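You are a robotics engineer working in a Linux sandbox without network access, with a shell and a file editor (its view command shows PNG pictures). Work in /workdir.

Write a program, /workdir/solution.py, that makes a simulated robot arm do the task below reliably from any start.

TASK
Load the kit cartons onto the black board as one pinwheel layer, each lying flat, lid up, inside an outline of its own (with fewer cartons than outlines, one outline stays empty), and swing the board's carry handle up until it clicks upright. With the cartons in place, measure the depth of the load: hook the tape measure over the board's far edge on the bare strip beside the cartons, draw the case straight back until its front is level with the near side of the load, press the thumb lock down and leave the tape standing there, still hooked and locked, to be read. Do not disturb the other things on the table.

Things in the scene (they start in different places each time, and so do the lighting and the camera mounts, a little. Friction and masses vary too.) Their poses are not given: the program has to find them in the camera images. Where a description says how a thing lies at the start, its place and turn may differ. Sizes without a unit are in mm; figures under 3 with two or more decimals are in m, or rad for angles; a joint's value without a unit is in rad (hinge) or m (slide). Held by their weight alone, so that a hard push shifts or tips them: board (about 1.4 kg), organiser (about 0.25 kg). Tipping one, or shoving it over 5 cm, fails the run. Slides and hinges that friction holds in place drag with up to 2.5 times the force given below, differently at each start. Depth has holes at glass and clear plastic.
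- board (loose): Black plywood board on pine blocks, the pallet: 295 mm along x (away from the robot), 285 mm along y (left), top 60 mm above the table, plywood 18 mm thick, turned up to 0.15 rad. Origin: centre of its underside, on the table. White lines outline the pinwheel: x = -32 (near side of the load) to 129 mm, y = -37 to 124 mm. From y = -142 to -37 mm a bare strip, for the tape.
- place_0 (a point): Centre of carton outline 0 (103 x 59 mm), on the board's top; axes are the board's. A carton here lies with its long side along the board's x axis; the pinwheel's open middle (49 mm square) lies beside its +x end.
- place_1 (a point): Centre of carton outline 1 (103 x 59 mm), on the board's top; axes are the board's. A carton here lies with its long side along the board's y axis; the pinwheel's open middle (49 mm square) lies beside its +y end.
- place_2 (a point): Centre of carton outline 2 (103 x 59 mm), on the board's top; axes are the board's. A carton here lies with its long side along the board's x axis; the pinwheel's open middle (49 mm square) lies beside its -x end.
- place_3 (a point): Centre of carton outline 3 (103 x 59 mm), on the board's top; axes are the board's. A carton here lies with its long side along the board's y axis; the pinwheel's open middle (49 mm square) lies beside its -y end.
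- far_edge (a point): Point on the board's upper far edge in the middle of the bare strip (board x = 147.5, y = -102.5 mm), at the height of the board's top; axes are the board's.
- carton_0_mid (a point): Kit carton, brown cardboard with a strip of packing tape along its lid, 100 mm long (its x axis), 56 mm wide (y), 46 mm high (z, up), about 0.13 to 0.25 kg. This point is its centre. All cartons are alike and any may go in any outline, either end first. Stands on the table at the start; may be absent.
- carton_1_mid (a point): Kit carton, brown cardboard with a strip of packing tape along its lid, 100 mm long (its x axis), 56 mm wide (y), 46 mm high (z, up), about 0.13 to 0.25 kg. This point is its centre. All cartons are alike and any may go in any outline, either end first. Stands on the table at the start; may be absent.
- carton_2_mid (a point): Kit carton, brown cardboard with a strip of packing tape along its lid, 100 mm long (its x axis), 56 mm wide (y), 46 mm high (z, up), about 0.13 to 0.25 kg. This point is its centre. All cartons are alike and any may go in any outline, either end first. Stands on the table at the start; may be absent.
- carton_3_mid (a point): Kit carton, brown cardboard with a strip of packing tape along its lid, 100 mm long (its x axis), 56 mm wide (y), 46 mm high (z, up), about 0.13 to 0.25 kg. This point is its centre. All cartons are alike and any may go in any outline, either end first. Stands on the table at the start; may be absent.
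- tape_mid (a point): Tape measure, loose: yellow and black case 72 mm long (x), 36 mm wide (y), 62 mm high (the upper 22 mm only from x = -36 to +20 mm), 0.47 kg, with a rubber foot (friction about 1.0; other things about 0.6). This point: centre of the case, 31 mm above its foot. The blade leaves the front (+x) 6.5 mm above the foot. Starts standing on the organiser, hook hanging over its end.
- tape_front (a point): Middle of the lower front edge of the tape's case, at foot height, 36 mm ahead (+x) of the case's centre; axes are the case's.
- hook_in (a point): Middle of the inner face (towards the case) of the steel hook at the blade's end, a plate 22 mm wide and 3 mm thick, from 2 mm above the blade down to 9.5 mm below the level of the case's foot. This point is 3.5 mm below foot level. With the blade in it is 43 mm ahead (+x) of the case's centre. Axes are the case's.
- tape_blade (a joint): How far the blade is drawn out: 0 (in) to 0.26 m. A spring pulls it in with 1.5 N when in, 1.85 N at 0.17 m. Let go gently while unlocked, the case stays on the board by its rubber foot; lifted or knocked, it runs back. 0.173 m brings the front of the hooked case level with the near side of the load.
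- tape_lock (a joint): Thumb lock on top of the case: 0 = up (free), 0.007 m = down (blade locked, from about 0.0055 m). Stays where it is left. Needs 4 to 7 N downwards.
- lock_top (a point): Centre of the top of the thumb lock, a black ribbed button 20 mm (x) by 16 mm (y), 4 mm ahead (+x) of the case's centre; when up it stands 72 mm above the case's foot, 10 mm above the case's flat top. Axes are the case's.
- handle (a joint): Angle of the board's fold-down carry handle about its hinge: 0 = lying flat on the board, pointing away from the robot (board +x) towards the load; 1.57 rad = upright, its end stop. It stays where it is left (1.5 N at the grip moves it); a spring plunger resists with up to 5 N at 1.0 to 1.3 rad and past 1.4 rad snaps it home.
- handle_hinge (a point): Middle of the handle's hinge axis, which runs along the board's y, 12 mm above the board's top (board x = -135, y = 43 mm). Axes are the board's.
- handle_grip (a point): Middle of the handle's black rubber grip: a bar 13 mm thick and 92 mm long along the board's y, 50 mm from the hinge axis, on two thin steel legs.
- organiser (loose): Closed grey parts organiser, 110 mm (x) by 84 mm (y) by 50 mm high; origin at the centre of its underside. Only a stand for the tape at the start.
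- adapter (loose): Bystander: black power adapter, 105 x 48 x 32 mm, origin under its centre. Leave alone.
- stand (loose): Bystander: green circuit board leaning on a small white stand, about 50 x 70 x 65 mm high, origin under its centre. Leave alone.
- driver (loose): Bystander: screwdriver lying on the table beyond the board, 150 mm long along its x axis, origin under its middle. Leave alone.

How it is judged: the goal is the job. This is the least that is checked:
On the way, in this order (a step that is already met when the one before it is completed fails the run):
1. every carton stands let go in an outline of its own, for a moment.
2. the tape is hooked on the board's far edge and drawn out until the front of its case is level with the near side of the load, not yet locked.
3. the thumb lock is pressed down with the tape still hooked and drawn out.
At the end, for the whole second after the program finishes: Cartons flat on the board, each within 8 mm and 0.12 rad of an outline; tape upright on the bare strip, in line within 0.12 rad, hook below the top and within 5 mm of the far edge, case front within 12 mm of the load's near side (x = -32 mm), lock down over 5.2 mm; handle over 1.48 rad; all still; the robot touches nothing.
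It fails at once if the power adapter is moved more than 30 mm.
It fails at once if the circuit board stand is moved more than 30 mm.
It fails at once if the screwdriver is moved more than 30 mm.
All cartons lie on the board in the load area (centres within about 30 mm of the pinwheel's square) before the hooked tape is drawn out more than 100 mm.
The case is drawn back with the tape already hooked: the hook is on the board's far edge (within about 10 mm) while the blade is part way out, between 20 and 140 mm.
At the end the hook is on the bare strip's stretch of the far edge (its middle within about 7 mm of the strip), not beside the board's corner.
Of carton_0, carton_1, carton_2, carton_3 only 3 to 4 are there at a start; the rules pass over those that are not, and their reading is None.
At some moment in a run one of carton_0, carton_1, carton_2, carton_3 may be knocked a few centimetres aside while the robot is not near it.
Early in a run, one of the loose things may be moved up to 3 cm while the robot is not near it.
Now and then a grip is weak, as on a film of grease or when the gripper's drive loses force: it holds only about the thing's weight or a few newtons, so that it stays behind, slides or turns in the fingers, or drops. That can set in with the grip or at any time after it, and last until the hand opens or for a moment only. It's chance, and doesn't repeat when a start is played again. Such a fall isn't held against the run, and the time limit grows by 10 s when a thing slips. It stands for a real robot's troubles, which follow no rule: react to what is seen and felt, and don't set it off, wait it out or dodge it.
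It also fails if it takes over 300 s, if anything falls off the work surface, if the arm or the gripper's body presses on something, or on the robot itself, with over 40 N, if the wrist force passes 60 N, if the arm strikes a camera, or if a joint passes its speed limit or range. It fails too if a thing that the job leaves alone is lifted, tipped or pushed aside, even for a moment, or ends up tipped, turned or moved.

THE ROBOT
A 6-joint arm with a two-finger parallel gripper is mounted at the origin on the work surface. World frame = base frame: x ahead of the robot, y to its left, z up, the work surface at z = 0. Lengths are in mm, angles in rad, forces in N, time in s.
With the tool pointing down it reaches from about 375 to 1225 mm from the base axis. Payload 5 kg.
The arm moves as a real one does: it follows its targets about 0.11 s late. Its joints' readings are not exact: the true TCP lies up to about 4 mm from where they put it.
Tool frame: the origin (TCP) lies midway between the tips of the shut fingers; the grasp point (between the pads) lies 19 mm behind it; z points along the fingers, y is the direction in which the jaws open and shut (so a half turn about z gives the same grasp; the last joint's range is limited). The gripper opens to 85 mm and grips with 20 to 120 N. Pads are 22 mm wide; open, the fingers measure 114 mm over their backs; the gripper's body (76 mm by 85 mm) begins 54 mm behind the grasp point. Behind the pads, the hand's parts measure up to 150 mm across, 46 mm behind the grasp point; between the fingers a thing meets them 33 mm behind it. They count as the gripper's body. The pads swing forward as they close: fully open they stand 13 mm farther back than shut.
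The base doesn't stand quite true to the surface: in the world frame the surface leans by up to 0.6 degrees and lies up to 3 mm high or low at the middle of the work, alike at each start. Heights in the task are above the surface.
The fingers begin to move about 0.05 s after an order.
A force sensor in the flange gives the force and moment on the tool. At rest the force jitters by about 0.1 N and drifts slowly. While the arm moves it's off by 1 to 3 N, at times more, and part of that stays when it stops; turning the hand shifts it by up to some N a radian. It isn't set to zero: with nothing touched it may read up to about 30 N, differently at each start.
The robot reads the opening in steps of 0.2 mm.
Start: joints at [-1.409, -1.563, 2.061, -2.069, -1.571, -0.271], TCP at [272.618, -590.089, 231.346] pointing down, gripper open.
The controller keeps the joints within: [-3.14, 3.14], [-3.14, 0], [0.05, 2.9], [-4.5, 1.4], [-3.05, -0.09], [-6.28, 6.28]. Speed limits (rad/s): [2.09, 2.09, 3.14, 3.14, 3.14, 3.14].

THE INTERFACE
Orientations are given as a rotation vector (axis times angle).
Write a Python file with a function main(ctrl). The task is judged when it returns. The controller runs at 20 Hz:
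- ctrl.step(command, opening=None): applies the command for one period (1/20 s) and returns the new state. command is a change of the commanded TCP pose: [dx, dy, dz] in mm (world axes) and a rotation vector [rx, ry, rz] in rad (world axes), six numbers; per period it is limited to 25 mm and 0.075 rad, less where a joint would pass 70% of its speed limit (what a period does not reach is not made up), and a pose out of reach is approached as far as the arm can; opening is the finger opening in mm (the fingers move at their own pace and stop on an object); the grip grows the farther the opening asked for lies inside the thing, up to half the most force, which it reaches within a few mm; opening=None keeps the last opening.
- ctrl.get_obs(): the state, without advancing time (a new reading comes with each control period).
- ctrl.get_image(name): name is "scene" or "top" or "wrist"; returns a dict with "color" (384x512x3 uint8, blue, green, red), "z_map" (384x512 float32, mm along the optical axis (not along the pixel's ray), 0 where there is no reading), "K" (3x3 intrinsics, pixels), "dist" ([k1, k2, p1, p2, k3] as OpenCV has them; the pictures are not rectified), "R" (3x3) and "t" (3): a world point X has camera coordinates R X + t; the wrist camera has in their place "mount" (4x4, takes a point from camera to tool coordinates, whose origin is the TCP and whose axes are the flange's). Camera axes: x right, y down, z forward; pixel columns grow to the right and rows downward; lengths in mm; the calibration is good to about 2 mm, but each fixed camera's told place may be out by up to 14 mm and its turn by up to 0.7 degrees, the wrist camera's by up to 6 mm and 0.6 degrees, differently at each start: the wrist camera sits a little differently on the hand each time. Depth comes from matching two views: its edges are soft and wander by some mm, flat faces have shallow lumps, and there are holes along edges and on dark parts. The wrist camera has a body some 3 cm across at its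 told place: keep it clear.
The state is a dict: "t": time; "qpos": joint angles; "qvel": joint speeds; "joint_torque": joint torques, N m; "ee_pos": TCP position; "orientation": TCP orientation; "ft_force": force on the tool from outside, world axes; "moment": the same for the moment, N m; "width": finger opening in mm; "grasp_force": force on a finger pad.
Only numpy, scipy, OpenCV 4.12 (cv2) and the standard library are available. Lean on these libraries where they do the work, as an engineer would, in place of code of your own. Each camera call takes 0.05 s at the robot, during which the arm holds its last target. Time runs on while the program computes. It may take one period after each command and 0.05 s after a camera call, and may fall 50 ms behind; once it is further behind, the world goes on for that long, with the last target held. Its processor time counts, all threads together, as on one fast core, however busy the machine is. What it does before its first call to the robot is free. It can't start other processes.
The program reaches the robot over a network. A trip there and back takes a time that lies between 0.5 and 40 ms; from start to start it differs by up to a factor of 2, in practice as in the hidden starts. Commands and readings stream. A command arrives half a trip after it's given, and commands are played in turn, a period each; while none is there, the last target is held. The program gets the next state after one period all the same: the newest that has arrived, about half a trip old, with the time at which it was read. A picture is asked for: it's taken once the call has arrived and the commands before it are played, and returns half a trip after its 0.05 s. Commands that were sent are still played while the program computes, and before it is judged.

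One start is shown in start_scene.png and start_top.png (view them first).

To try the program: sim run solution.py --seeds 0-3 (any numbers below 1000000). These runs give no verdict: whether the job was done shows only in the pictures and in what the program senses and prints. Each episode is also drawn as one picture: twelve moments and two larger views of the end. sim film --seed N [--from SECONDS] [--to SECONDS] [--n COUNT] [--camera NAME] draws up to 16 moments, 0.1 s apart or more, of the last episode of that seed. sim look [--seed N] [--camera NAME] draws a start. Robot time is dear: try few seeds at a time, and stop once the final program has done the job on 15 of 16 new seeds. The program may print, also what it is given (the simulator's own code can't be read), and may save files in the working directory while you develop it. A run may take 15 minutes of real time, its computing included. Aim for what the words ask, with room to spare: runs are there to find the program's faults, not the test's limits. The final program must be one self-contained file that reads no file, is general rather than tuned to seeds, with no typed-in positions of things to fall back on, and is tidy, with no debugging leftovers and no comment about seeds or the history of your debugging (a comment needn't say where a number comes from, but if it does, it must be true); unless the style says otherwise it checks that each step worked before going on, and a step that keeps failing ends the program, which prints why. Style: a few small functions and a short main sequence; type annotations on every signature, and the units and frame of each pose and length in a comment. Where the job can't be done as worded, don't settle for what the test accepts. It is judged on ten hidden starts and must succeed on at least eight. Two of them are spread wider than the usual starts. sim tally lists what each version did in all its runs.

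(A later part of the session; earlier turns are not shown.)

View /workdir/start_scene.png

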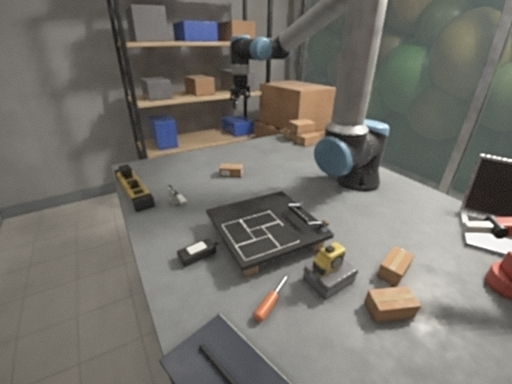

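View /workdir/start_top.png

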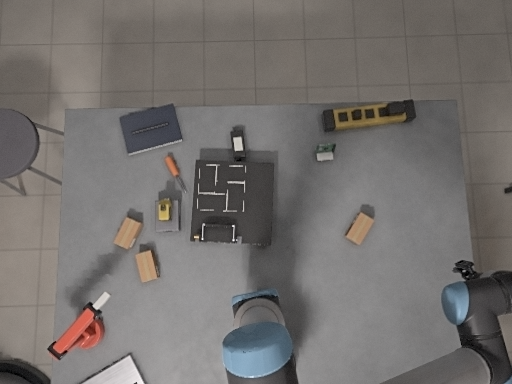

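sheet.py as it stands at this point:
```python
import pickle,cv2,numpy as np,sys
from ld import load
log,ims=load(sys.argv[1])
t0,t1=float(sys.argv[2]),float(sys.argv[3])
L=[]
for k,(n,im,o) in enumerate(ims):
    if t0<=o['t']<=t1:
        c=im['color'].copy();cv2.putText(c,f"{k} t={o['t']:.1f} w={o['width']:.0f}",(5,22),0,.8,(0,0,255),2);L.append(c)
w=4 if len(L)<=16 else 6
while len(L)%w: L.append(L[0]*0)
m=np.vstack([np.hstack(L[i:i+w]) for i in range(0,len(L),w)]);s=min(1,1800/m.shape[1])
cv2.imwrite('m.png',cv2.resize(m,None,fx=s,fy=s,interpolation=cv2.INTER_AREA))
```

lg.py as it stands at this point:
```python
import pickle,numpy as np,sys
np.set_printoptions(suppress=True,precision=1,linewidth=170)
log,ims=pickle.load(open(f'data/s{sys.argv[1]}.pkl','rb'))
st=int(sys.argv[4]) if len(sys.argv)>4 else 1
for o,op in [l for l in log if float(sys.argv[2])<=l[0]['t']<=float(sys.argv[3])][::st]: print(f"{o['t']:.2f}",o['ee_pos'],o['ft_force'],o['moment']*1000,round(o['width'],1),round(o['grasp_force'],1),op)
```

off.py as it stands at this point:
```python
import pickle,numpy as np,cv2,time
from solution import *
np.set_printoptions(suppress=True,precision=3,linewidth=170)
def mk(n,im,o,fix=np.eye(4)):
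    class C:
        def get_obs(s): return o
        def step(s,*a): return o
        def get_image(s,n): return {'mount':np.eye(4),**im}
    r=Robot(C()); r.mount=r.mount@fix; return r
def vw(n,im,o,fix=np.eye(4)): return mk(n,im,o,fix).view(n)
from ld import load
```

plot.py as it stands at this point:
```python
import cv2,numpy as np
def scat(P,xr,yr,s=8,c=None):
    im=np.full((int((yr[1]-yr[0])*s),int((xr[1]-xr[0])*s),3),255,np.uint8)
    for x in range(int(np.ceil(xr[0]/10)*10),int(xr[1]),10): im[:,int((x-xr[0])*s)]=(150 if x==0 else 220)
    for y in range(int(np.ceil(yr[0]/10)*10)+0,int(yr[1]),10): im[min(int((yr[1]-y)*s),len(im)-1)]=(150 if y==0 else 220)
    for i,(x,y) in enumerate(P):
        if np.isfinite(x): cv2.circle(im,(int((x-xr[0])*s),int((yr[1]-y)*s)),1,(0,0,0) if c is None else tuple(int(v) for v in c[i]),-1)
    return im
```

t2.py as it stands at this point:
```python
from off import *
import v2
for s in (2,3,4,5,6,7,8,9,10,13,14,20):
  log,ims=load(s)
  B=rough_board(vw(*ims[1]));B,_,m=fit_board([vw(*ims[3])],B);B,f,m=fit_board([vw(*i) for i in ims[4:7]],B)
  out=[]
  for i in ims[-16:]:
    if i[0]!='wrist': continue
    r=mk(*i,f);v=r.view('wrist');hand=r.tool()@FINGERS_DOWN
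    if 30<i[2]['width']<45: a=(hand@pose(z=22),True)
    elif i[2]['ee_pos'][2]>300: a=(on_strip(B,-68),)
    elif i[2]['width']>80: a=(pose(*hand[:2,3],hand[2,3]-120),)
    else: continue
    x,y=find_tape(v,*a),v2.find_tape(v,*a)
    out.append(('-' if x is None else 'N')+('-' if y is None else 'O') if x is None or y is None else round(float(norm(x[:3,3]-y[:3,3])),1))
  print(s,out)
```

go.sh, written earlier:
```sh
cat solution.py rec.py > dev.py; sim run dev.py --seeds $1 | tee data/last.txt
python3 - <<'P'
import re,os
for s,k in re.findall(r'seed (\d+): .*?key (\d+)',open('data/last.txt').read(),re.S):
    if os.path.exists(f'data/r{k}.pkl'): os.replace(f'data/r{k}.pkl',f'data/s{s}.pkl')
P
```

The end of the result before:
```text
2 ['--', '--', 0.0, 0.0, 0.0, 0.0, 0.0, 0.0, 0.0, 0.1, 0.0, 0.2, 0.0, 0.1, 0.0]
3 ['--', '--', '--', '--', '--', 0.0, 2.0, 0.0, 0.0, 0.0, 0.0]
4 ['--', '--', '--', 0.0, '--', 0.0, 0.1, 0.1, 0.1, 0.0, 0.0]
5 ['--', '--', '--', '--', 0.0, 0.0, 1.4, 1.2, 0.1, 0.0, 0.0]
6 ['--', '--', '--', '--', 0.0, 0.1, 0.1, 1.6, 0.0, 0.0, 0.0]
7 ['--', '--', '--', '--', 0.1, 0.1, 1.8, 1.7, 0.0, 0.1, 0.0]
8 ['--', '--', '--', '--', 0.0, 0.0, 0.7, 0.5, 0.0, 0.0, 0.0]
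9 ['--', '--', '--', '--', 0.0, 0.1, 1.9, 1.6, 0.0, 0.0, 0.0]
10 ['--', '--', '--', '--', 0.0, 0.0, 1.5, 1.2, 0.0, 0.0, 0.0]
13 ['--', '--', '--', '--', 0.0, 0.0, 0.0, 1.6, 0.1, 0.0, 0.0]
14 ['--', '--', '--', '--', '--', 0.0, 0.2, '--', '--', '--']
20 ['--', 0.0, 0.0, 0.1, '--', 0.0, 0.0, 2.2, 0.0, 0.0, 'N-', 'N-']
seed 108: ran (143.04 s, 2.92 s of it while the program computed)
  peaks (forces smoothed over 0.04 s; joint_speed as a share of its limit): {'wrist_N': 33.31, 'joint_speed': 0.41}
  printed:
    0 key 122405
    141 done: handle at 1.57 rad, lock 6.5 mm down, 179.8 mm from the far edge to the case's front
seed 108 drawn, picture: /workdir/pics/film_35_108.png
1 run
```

```bash
cd /workdir; sim run solution.py --seeds 200-207 | grep -v drawn
```

```text
seed 200: ran (159.66 s, 5.18 s of it while the program computed)
  peaks (forces smoothed over 0.04 s; joint_speed as a share of its limit): {'wrist_N': 28.02, 'joint_speed': 0.42}
  printed:
    done: handle at 1.57 rad, lock 6.2 mm down, 178.5 mm from the far edge to the case's front
seed 201: ran (163.72 s, 3.57 s of it while the program computed)
  peaks (forces smoothed over 0.04 s; joint_speed as a share of its limit): {'wrist_N': 28.38, 'joint_speed': 0.42}
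  printed:
    done: handle at 1.56 rad, lock 6.7 mm down, 181.0 mm from the far edge to the case's front
seed 202: ran (138.41 s, 2.8 s of it while the program computed)
  peaks (forces smoothed over 0.04 s; joint_speed as a share of its limit): {'wrist_N': 26.47, 'joint_speed': 0.42}
  printed:
    done: handle at 1.57 rad, lock 6.3 mm down, 180.0 mm from the far edge to the case's front
seed 203: ran (188.12 s, 3.52 s of it while the program computed)
  peaks (forces smoothed over 0.04 s; joint_speed as a share of its limit): {'wrist_N': 21.54, 'joint_speed': 0.41}
  printed:
    a grip feels weak
    a carton shifted in the hand or found its place blocked; putting it back
    the tape slipped out of the hand
    the tape slipped out of the hand
    the tape slipped out of the hand
seed 204: ran (134.68 s, 3.08 s of it while the program computed)
  peaks (forces smoothed over 0.04 s; joint_speed as a share of its limit): {'wrist_N': 29.48, 'joint_speed': 0.41}
  printed:
    a grip feels weak
    done: handle at 1.56 rad, lock 6.7 mm down, 179.8 mm from the far edge to the case's front
seed 205: ran (134.18 s, 2.98 s of it while the program computed)
  peaks (forces smoothed over 0.04 s; joint_speed as a share of its limit): {'wrist_N': 28.58, 'joint_speed': 0.42}
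  printed:
    done: handle at 1.57 rad, lock 6.6 mm down, 178.3 mm from the far edge to the case's front
seed 206: ran (212.78 s, 5.58 s of it while the program computed)
  peaks (forces smoothed over 0.04 s; joint_speed as a share of its limit): {'wrist_N': 25.61, 'joint_speed': 0.55}
  printed:
    a carton lies astray on the board
    the tape slipped out of the hand
    the tape slipped out of the hand
seed 207: ran (198.63 s, 5.16 s of it while the program computed)
  peaks (forces smoothed over 0.04 s; joint_speed as a share of its limit): {'wrist_N': 29.35, 'joint_speed': 0.42}
  printed:
    a carton lies astray on the board
    a carton lies astray on the board
    done: handle at 1.58 rad, lock 6.5 mm down, 180.3 mm from the far edge to the case's front
8 run
```

```bash
cd /workdir; python3 -c "
import cv2,glob,os,numpy as np
f=lambda s:max(glob.glob(f'pics/film_*_{s}.png'),key=os.path.getmtime)
cv2.imwrite('m.png',np.hstack([cv2.imread(f(203)),cv2.imread(f(206))]))"; diff <(grep -v 'print("DBG' master.py) solution.py && echo same; sim tally | tail -8
```

View /workdir/m.png

```text
same
version 7, dev.py: 3 runs, on seeds 2-4; peak wrist force 29 N, highest fall 17 mm, largest shift of a thing to be left alone 0 mm
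version 8, dev.py: 6 runs, on seeds 5-10; peak wrist force 41 N, highest fall 0 mm, largest shift of a thing to be left alone 0 mm
version 9, dev.py: 4 runs, on seeds 11-14; peak wrist force 25 N, highest fall 98 mm, largest shift of a thing to be left alone 28 mm
version 10, dev.py: 3 runs, on seeds 11-13; peak wrist force 31 N, highest fall 121 mm, largest shift of a thing to be left alone 0 mm
version 11, dev.py: 1 runs, on seeds 20; peak wrist force 27 N, highest fall 41 mm, largest shift of a thing to be left alone 0 mm
version 12, solution.py: 11 runs, on seeds 100-110; peak wrist force 33 N, highest fall 37 mm, largest shift of a thing to be left alone 0 mm
version 13, dev.py: 1 runs, on seeds 108; peak wrist force 33 N, highest fall 0 mm, largest shift of a thing to be left alone 0 mm
version 14, solution.py as it stands: 8 runs, on seeds 200-207; peak wrist force 30 N, highest fall 81 mm, largest shift of a thing to be left alone 0 mm
```

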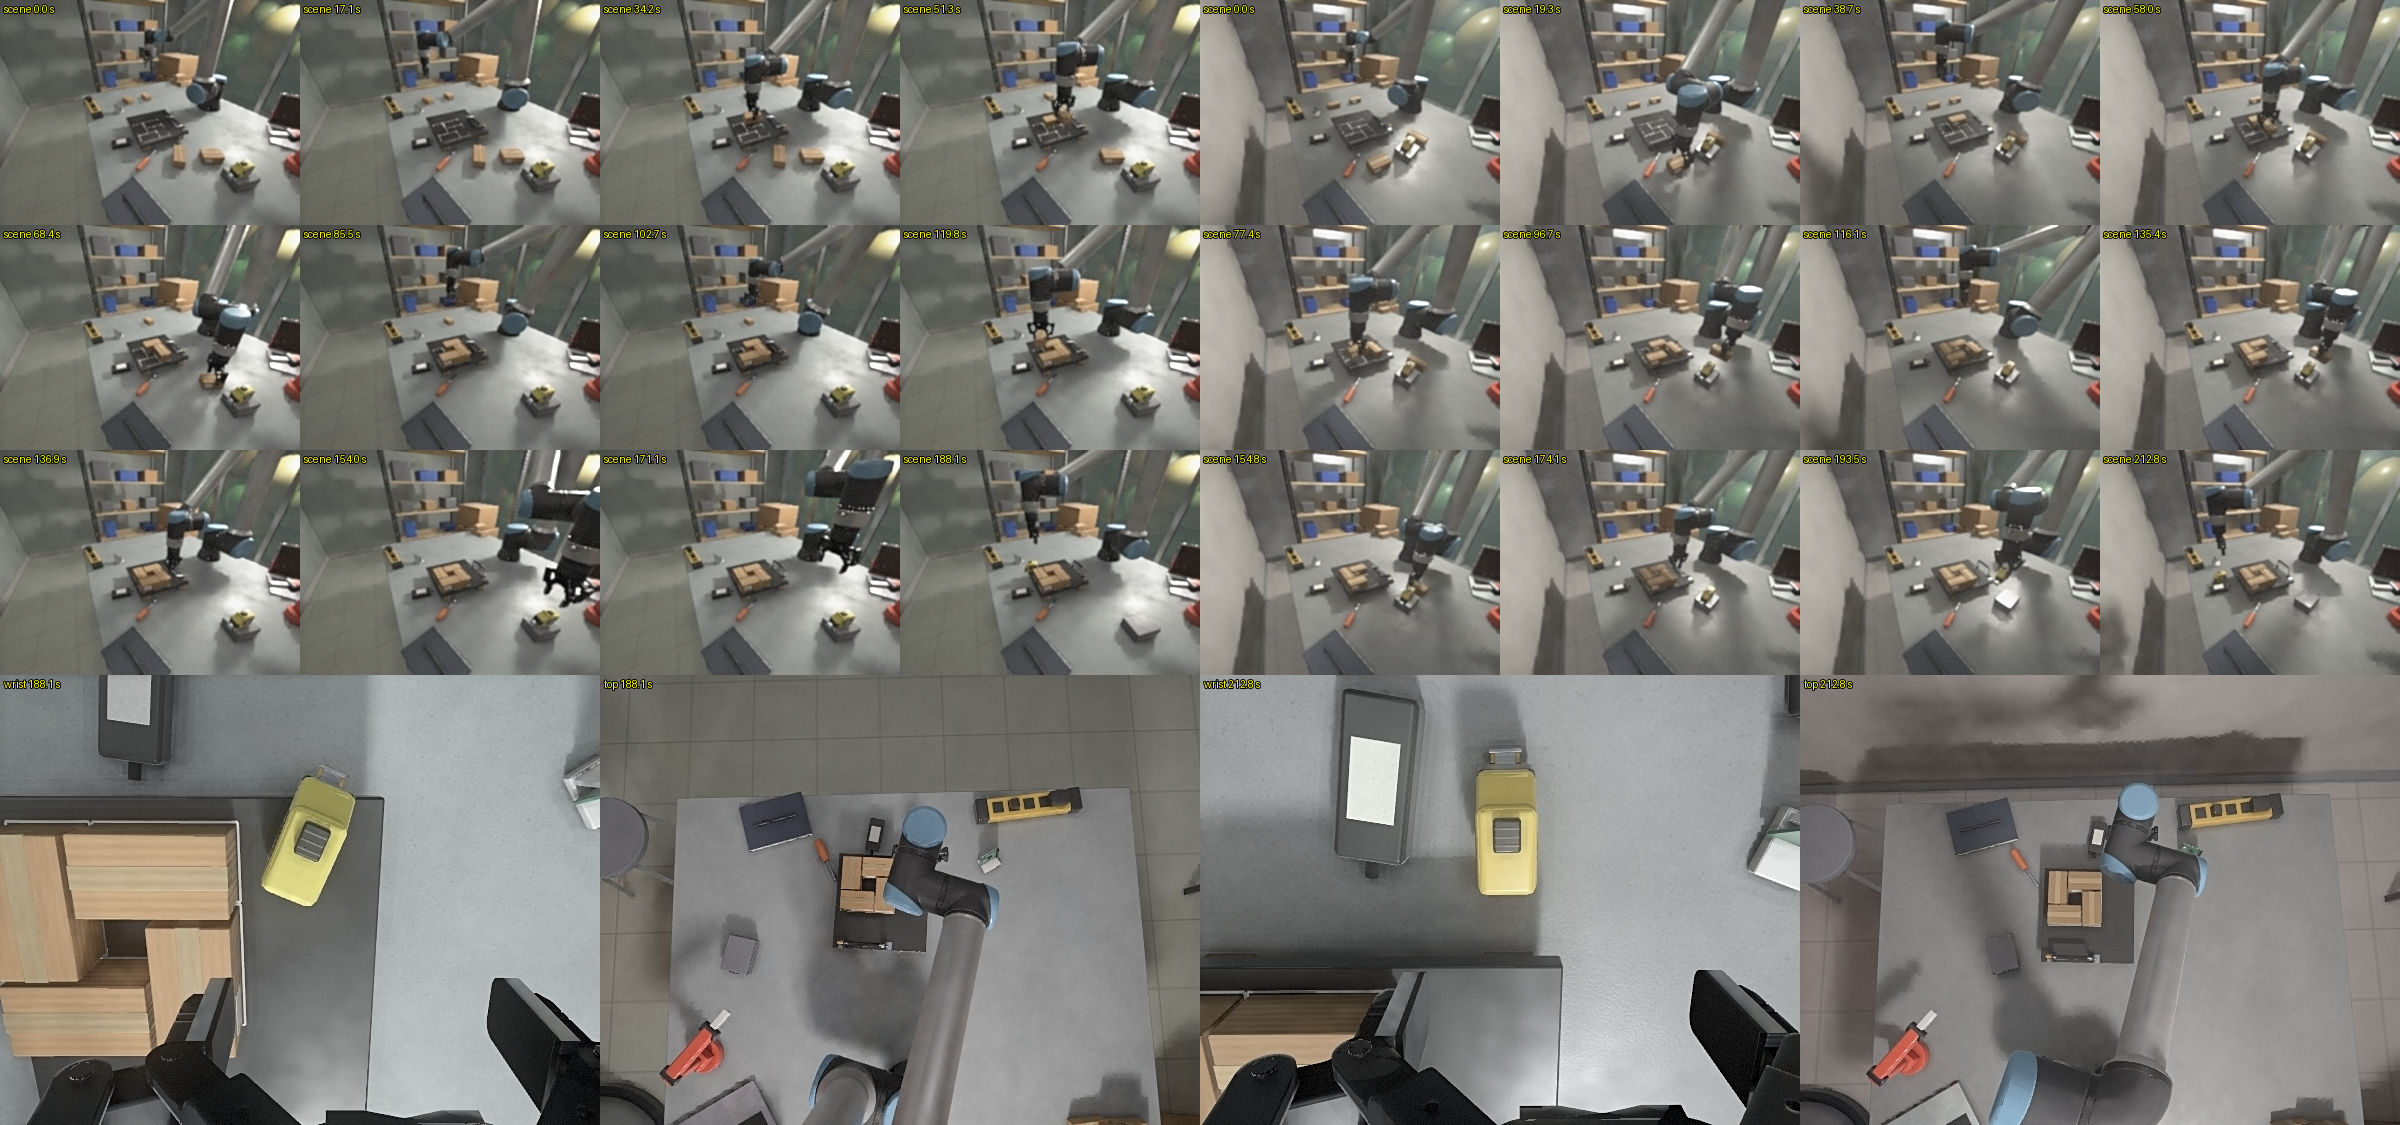

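```bash
cd /workdir; sed -i 's/cat solution.py rec.py/cat master.py rec.py/' go.sh; bash go.sh 203 | awk '$1>125 || /seed/'; bash go.sh 206 | awk '$1>125 || /seed|astray|plan|cal/'
```

```text
seed 203: ran (152.54 s, 3.75 s of it while the program computed)
  peaks (forces smoothed over 0.04 s; joint_speed as a share of its limit): {'wrist_N': 24.36, 'joint_speed': 0.41}
  printed:
    126 DBG tape [-170.4  431.9   53.5] -0.24 0.01
    129 DBG gap 0.0
    130 a grip feels weak
    133 the tape slipped out of the hand
    139 DBG tape [-179.4  434.9   57.6] -0.28 0.11
    142 DBG gap 0.0
    144 the tape slipped out of the hand
    151 DBG tape [-158.   435.9   53.4] -0.3 0.011
    151 stopped: the tape is locked before it is drawn out
seed 206: ran (221.97 s, 6.85 s of it while the program computed)
  peaks (forces smoothed over 0.04 s; joint_speed as a share of its limit): {'wrist_N': 28.75, 'joint_speed': 0.55}
  printed:
    11 DBG cal [550.7  67.1  62.4] [ 1.2  2.1 -0.2] 1.2536558756991463
    16 DBG plan 50.0 72 [  0. -27.] [ 50. 269. -13.] 0.0
    39 DBG plan 37.9 72 [  0. -27.] [  50. -368.  -15.] 0.0
    64 DBG plan 35.1 72 [  0. -27.] [-161. -387.  -15.] 0.0
    90 DBG plan 8.8 72 [-24. -27.] [-258.  217.  -12.] 0.0
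    123 DBG plan 15.7 72 [-24. -27.] [-52.  65.  46.] 0.0
    123 a carton lies astray on the board
    126 DBG recheck [-0.7  0.2  0.2] -0.014
    129 DBG gap 0.0
    131 DBG held [24.7  0.2 24.2] [-0.009  0.003  0.   ]
    135 DBG held [24.2 -0.1 24.2] [-0.007  0.004  0.   ]
    141 DBG gap -0.2
    145 DBG [548.4  66.9  62.1] [([78.1, 94.1, 46.4], 0.012), ([16.8, -9.6, 46.4], 0.029), ([100.4, 13.0, 46.4], 0.004)]
    148 DBG plan 5.3 72 [-24. -27.] [-254.  219.  -13.] 0.0
    151 DBG recheck [ 0.2  0.6 -0.2] -0.007
    154 DBG gap 0.0
    156 DBG held [24.4 -0.3 22.2] [0.002 0.084 0.   ]
    160 DBG held [24.4 -0.1 22.2] [0.002 0.085 0.   ]
    166 DBG gap 0.0
    170 DBG [548.5  67.1  62.2] [([78.7, 93.5, 46.4], -0.0), ([16.6, -9.9, 46.3], 0.025), ([-3.4, 73.0, 46.3], -0.001), ([100.3, 11.9, 46.4], -0.009)]
    171 DBG handle 0.2700000000000001
    176 DBG gap 0.0
    184 DBG handle 1.5700000000000003
    184 DBG [548.7  66.7  62.2] [([78.3, 94.2, 46.2], 0.006), ([16.6, -9.4, 46.3], 0.018), ([-4.0, 73.5, 46.2], -0.0), ([100.1, 12.9, 46.3], -0.01)]
    187 DBG tape [-105.7  273.1   52.9] 0.2 0.015
    190 DBG gap 0.0
    192 DBG held [ 5.   0.5 31.3] [0.007 0.022 0.   ]
    196 DBG held [ 5.2  0.4 31.3] [0.005 0.014 0.   ]
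    201 DBG gap -0.5
    203 DBG held [ 5.3  0.3 30.5] [0.002 0.039 0.   ]
    208 DBG gap 0.8
    210 DBG strip [-0.8  0.5 -0. ] 0.02 0.013 [1.7149963 6.589264 ] 10.693817138671875 [548.5  66.7  62.1]
    216 DBG gap -5.8
    218 DBG strip [-0.4 -0.1 -0.3] -0.001 0.018 [1.3110695 6.1734314] 3.6470947265625 [548.2  67.1  62.3]
    219 DBG [548.3  66.9  62.1] [([78.9, 93.8, 46.4], 0.0), ([17.0, -9.7, 46.4], 0.023), ([-3.7, 73.2, 46.4], -0.004), ([100.5, 12.6, 46.4], -0.009)]
    220 DBG strip [-1.   0.6 -0. ] -0.017 0.025 [1.6114769 5.9037933] 3.8081817626953125 [548.5  66.5  62.3]
    220 done: handle at 1.57 rad, lock 6.2 mm down, 180.5 mm from the far edge to the case's front
```

```bash
cd /workdir; python3 sheet.py 203 125 152; python3 lg.py 203 129.5 133.2 3; echo; python3 lg.py 203 142 144.5 3; sim film --seed 206 --from 84 --to 124 --n 16 --camera top
```

View /workdir/m.png

```text
129.53 [441.9 517.9  82.2] [-7.4 15.7  5.6] [-382.1 -293.1  250.1] 44.4 0.0 39.0
129.68 [441.9 517.9  82.2] [-7.4 15.8  5.5] [-385.3 -286.7  246.7] 37.1 0.0 36.0
129.82 [442.  517.9  82.4] [-8.1 14.3  9.5] [-604.2 -292.1  253.8] 35.3 60.4 21.0
129.97 [442.  517.9  82.4] [-7.9 15.3  7.3] [-433.  -172.2  318.2] 35.3 60.2 21.0
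130.12 [442.  517.9  82.3] [-7.4 15.9  5.8] [-211.5 -394.4  290.1] 35.7 29.3 44.0
130.28 [441.9 517.9  82.2] [-7.3 15.3  5.8] [-371.6 -277.6  256. ] 44.0 0.0 44.0
130.43 [441.9 517.9  82.2] [-7.6 15.6  5.7] [-376.7 -294.   245.8] 44.0 0.0 44.0
130.57 [441.9 517.9  82.2] [-7.3 15.4  5.6] [-371.3 -289.5  244.9] 41.5 0.0 40.0
130.72 [441.9 517.9  82.2] [-7.3 15.3  5.9] [-371.7 -283.6  245.5] 38.2 0.0 37.0
130.88 [441.9 517.9  82.3] [-6.6 15.9  6.4] [-126.3 -603.8  255. ] 35.7 30.5 34.0
131.03 [442.  518.   82.4] [-8.1 14.9  8.6] [-405.1  -33.3  233.5] 35.3 60.2 21.0
131.18 [442.  518.   82.4] [-8.1 14.9  8.8] [-404.5  -39.   241.8] 35.3 60.2 21.0
131.32 [441.7 517.7  82.7] [-7.4 14.8 -0.2] [-387.  -227.5  249.2] 35.3 60.2 None
131.47 [441.4 517.5  89.7] [-6.9 15.2 -0.5] [-367.5 -253.2  253.9] 35.3 60.2 None
131.62 [441.5 517.6 105.2] [-7.1 15.9  0.3] [-367.9 -271.3  250.7] 35.3 60.2 None
131.78 [441.6 517.7 125.6] [-7.1 15.4  1. ] [-354.6 -260.   238.9] 35.3 60.2 None
131.93 [441.7 517.7 147.2] [-6.6 15.5 -0. ] [-366.1 -249.5  239.9] 35.3 60.2 None
132.07 [441.7 517.8 166.6] [-7.1 15.7  1.1] [-372.5 -261.8  243.9] 35.3 60.2 None
132.22 [441.8 517.8 180.1] [-7.1 15.   0.5] [-358.2 -252.3  242.7] 35.3 60.2 None
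132.38 [441.7 517.8 184.7] [-7.  15.2  0.5] [-368.6 -250.3  234.2] 35.3 60.2 None
132.53 [441.6 517.7 184.9] [-6.8 15.5  0.7] [-362.1 -249.6  238.3] 35.3 60.2 None
132.76 [441.6 517.7 184.9] [-7.  15.5  5.2] [-381.7 -245.5  252.9] 37.7 0.0 54.0
132.91 [441.9 517.9 185.3] [-6.9 15.1  4.8] [-377.6 -265.1  237.8] 53.9 0.0 54.0
133.06 [441.9 517.9 185.3] [-6.9 15.3  4.8] [-380.7 -261.5  234.1] 53.9 0.0 54.0

142.01 [436.  521.   95.6] [-7.7 15.3  6. ] [-367.6 -289.8  256.2] 53.9 0.0 None
142.16 [436.  521.   90.3] [-6.5 15.2  6.4] [-360.9 -270.6  238.6] 53.9 0.0 None
142.31 [435.9 520.9  86.2] [-6.8 15.3  5.2] [-378.1 -264.6  254.7] 53.9 0.0 None
142.46 [435.9 521.   85.8] [-7.2 15.4  5.6] [-377.3 -282.4  255.9] 51.5 0.0 40.0
142.61 [436.  521.   85.8] [-7.1 15.5  5.8] [-377.6 -282.   245.7] 38.2 0.0 37.0
142.76 [436.  520.9  85.9] [-7.9 14.   9. ] [-820.8   22.3  382.9] 35.7 33.3 34.0
142.91 [436. 521.  86.] [-7.8 14.2  9.4] [-818.9   72.6  365.6] 35.3 59.0 21.0
143.06 [436. 521.  86.] [-7.8 14.2  9.4] [-812.1   59.4  367.5] 35.3 59.0 21.0
143.21 [435.8 520.9  86.4] [-6.7 15.6  0.7] [-354.2 -234.1  251.3] 35.3 59.8 None
143.36 [435.5 520.6  93.7] [-7.1 15.5 -0.6] [-390.8 -256.   266.7] 35.3 59.9 None
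143.51 [435.6 520.7 109.9] [-7.2 14.7 -0.8] [-356.3 -265.3  251.7] 35.3 59.9 None
143.66 [435.7 520.8 130.9] [-7.6 15.8 -1.1] [-370.8 -254.4  246.4] 35.3 59.9 None
143.81 [435.7 520.8 152.7] [-8.2 15.6  1.2] [-353.6 -281.8  265.5] 35.3 59.9 None
143.96 [435.8 520.9 171.2] [-7.2 14.8  1.3] [-364.9 -262.6  248.6] 35.3 59.9 None
144.11 [435.8 520.9 182.4] [-6.7 15.3  1.6] [-352.8 -252.3  244.9] 35.3 59.8 None
144.26 [435.7 520.8 184.8] [-7.5 15.5  0.5] [-369.8 -265.5  261.6] 35.3 59.9 None
144.41 [435.7 520.8 184.8] [-7.5 15.6  0.3] [-384.  -262.8  261.1] 35.3 59.9 None
picture: /workdir/pics/part_1_206.png
```

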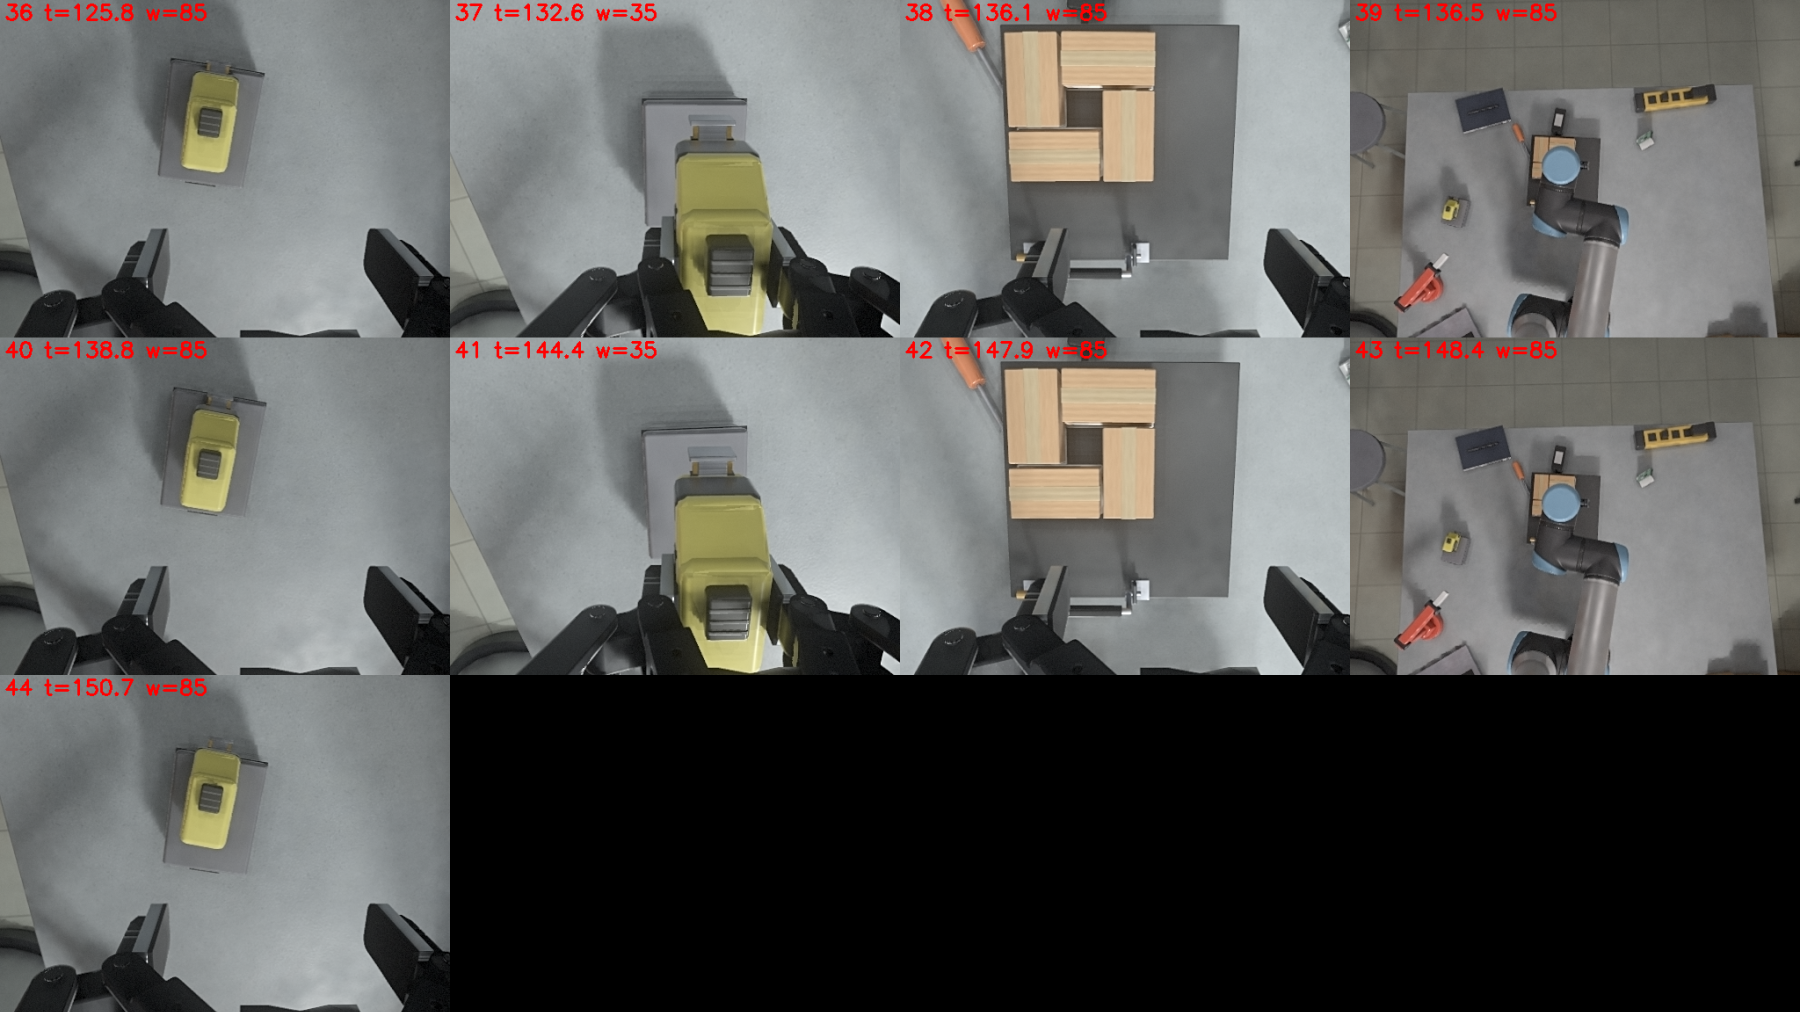

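```bash
cd /workdir; cat > t2.py <<'E'
from off import *
from plot import scat
o=[]
for s,ks in ((203,(37,41)),(206,None)):
  log,ims=load(s)
  B=rough_board(vw(*ims[1]));B,_,m=fit_board([vw(*ims[3])],B);B,f,m=fit_board([vw(*i) for i in ims[4:7]],B)
  ks=ks or [k for k,i in enumerate(ims) if 30<i[2]['width']<45][:1]
  for k in ks:
    r=mk(*ims[k],f);v=r.view('wrist');hand=r.tool()@FINGERS_DOWN;P=v.points(hand);print(s,r.mount[:3,3])
    m=(norm(P,axis=2)<70)&(P[...,2]>20);w=v.warm(65)[m];Q=P[m];col=np.where(w[:,None],[0,140,255],np.where(Q[:,2:]>33,[255,0,0],[0,0,0]))
    c=abs(Q[:,1])<13
    o.append(np.vstack([scat(Q[::2,:2],(-45,45),(-45,45),6,col[::2]),scat(Q[c][::2][:,[0,2]],(-45,45),(15,65),6,col[c][::2])]))
cv2.imwrite('m.png',np.hstack(o))
E
python3 t2.py
```

View /workdir/m.png

View /workdir/pics/part_1_206.png

```text
203 [  77.97   -21.244 -145.224]
203 [  77.97   -21.244 -145.224]
206 [  73.761  -18.571 -143.443]
```

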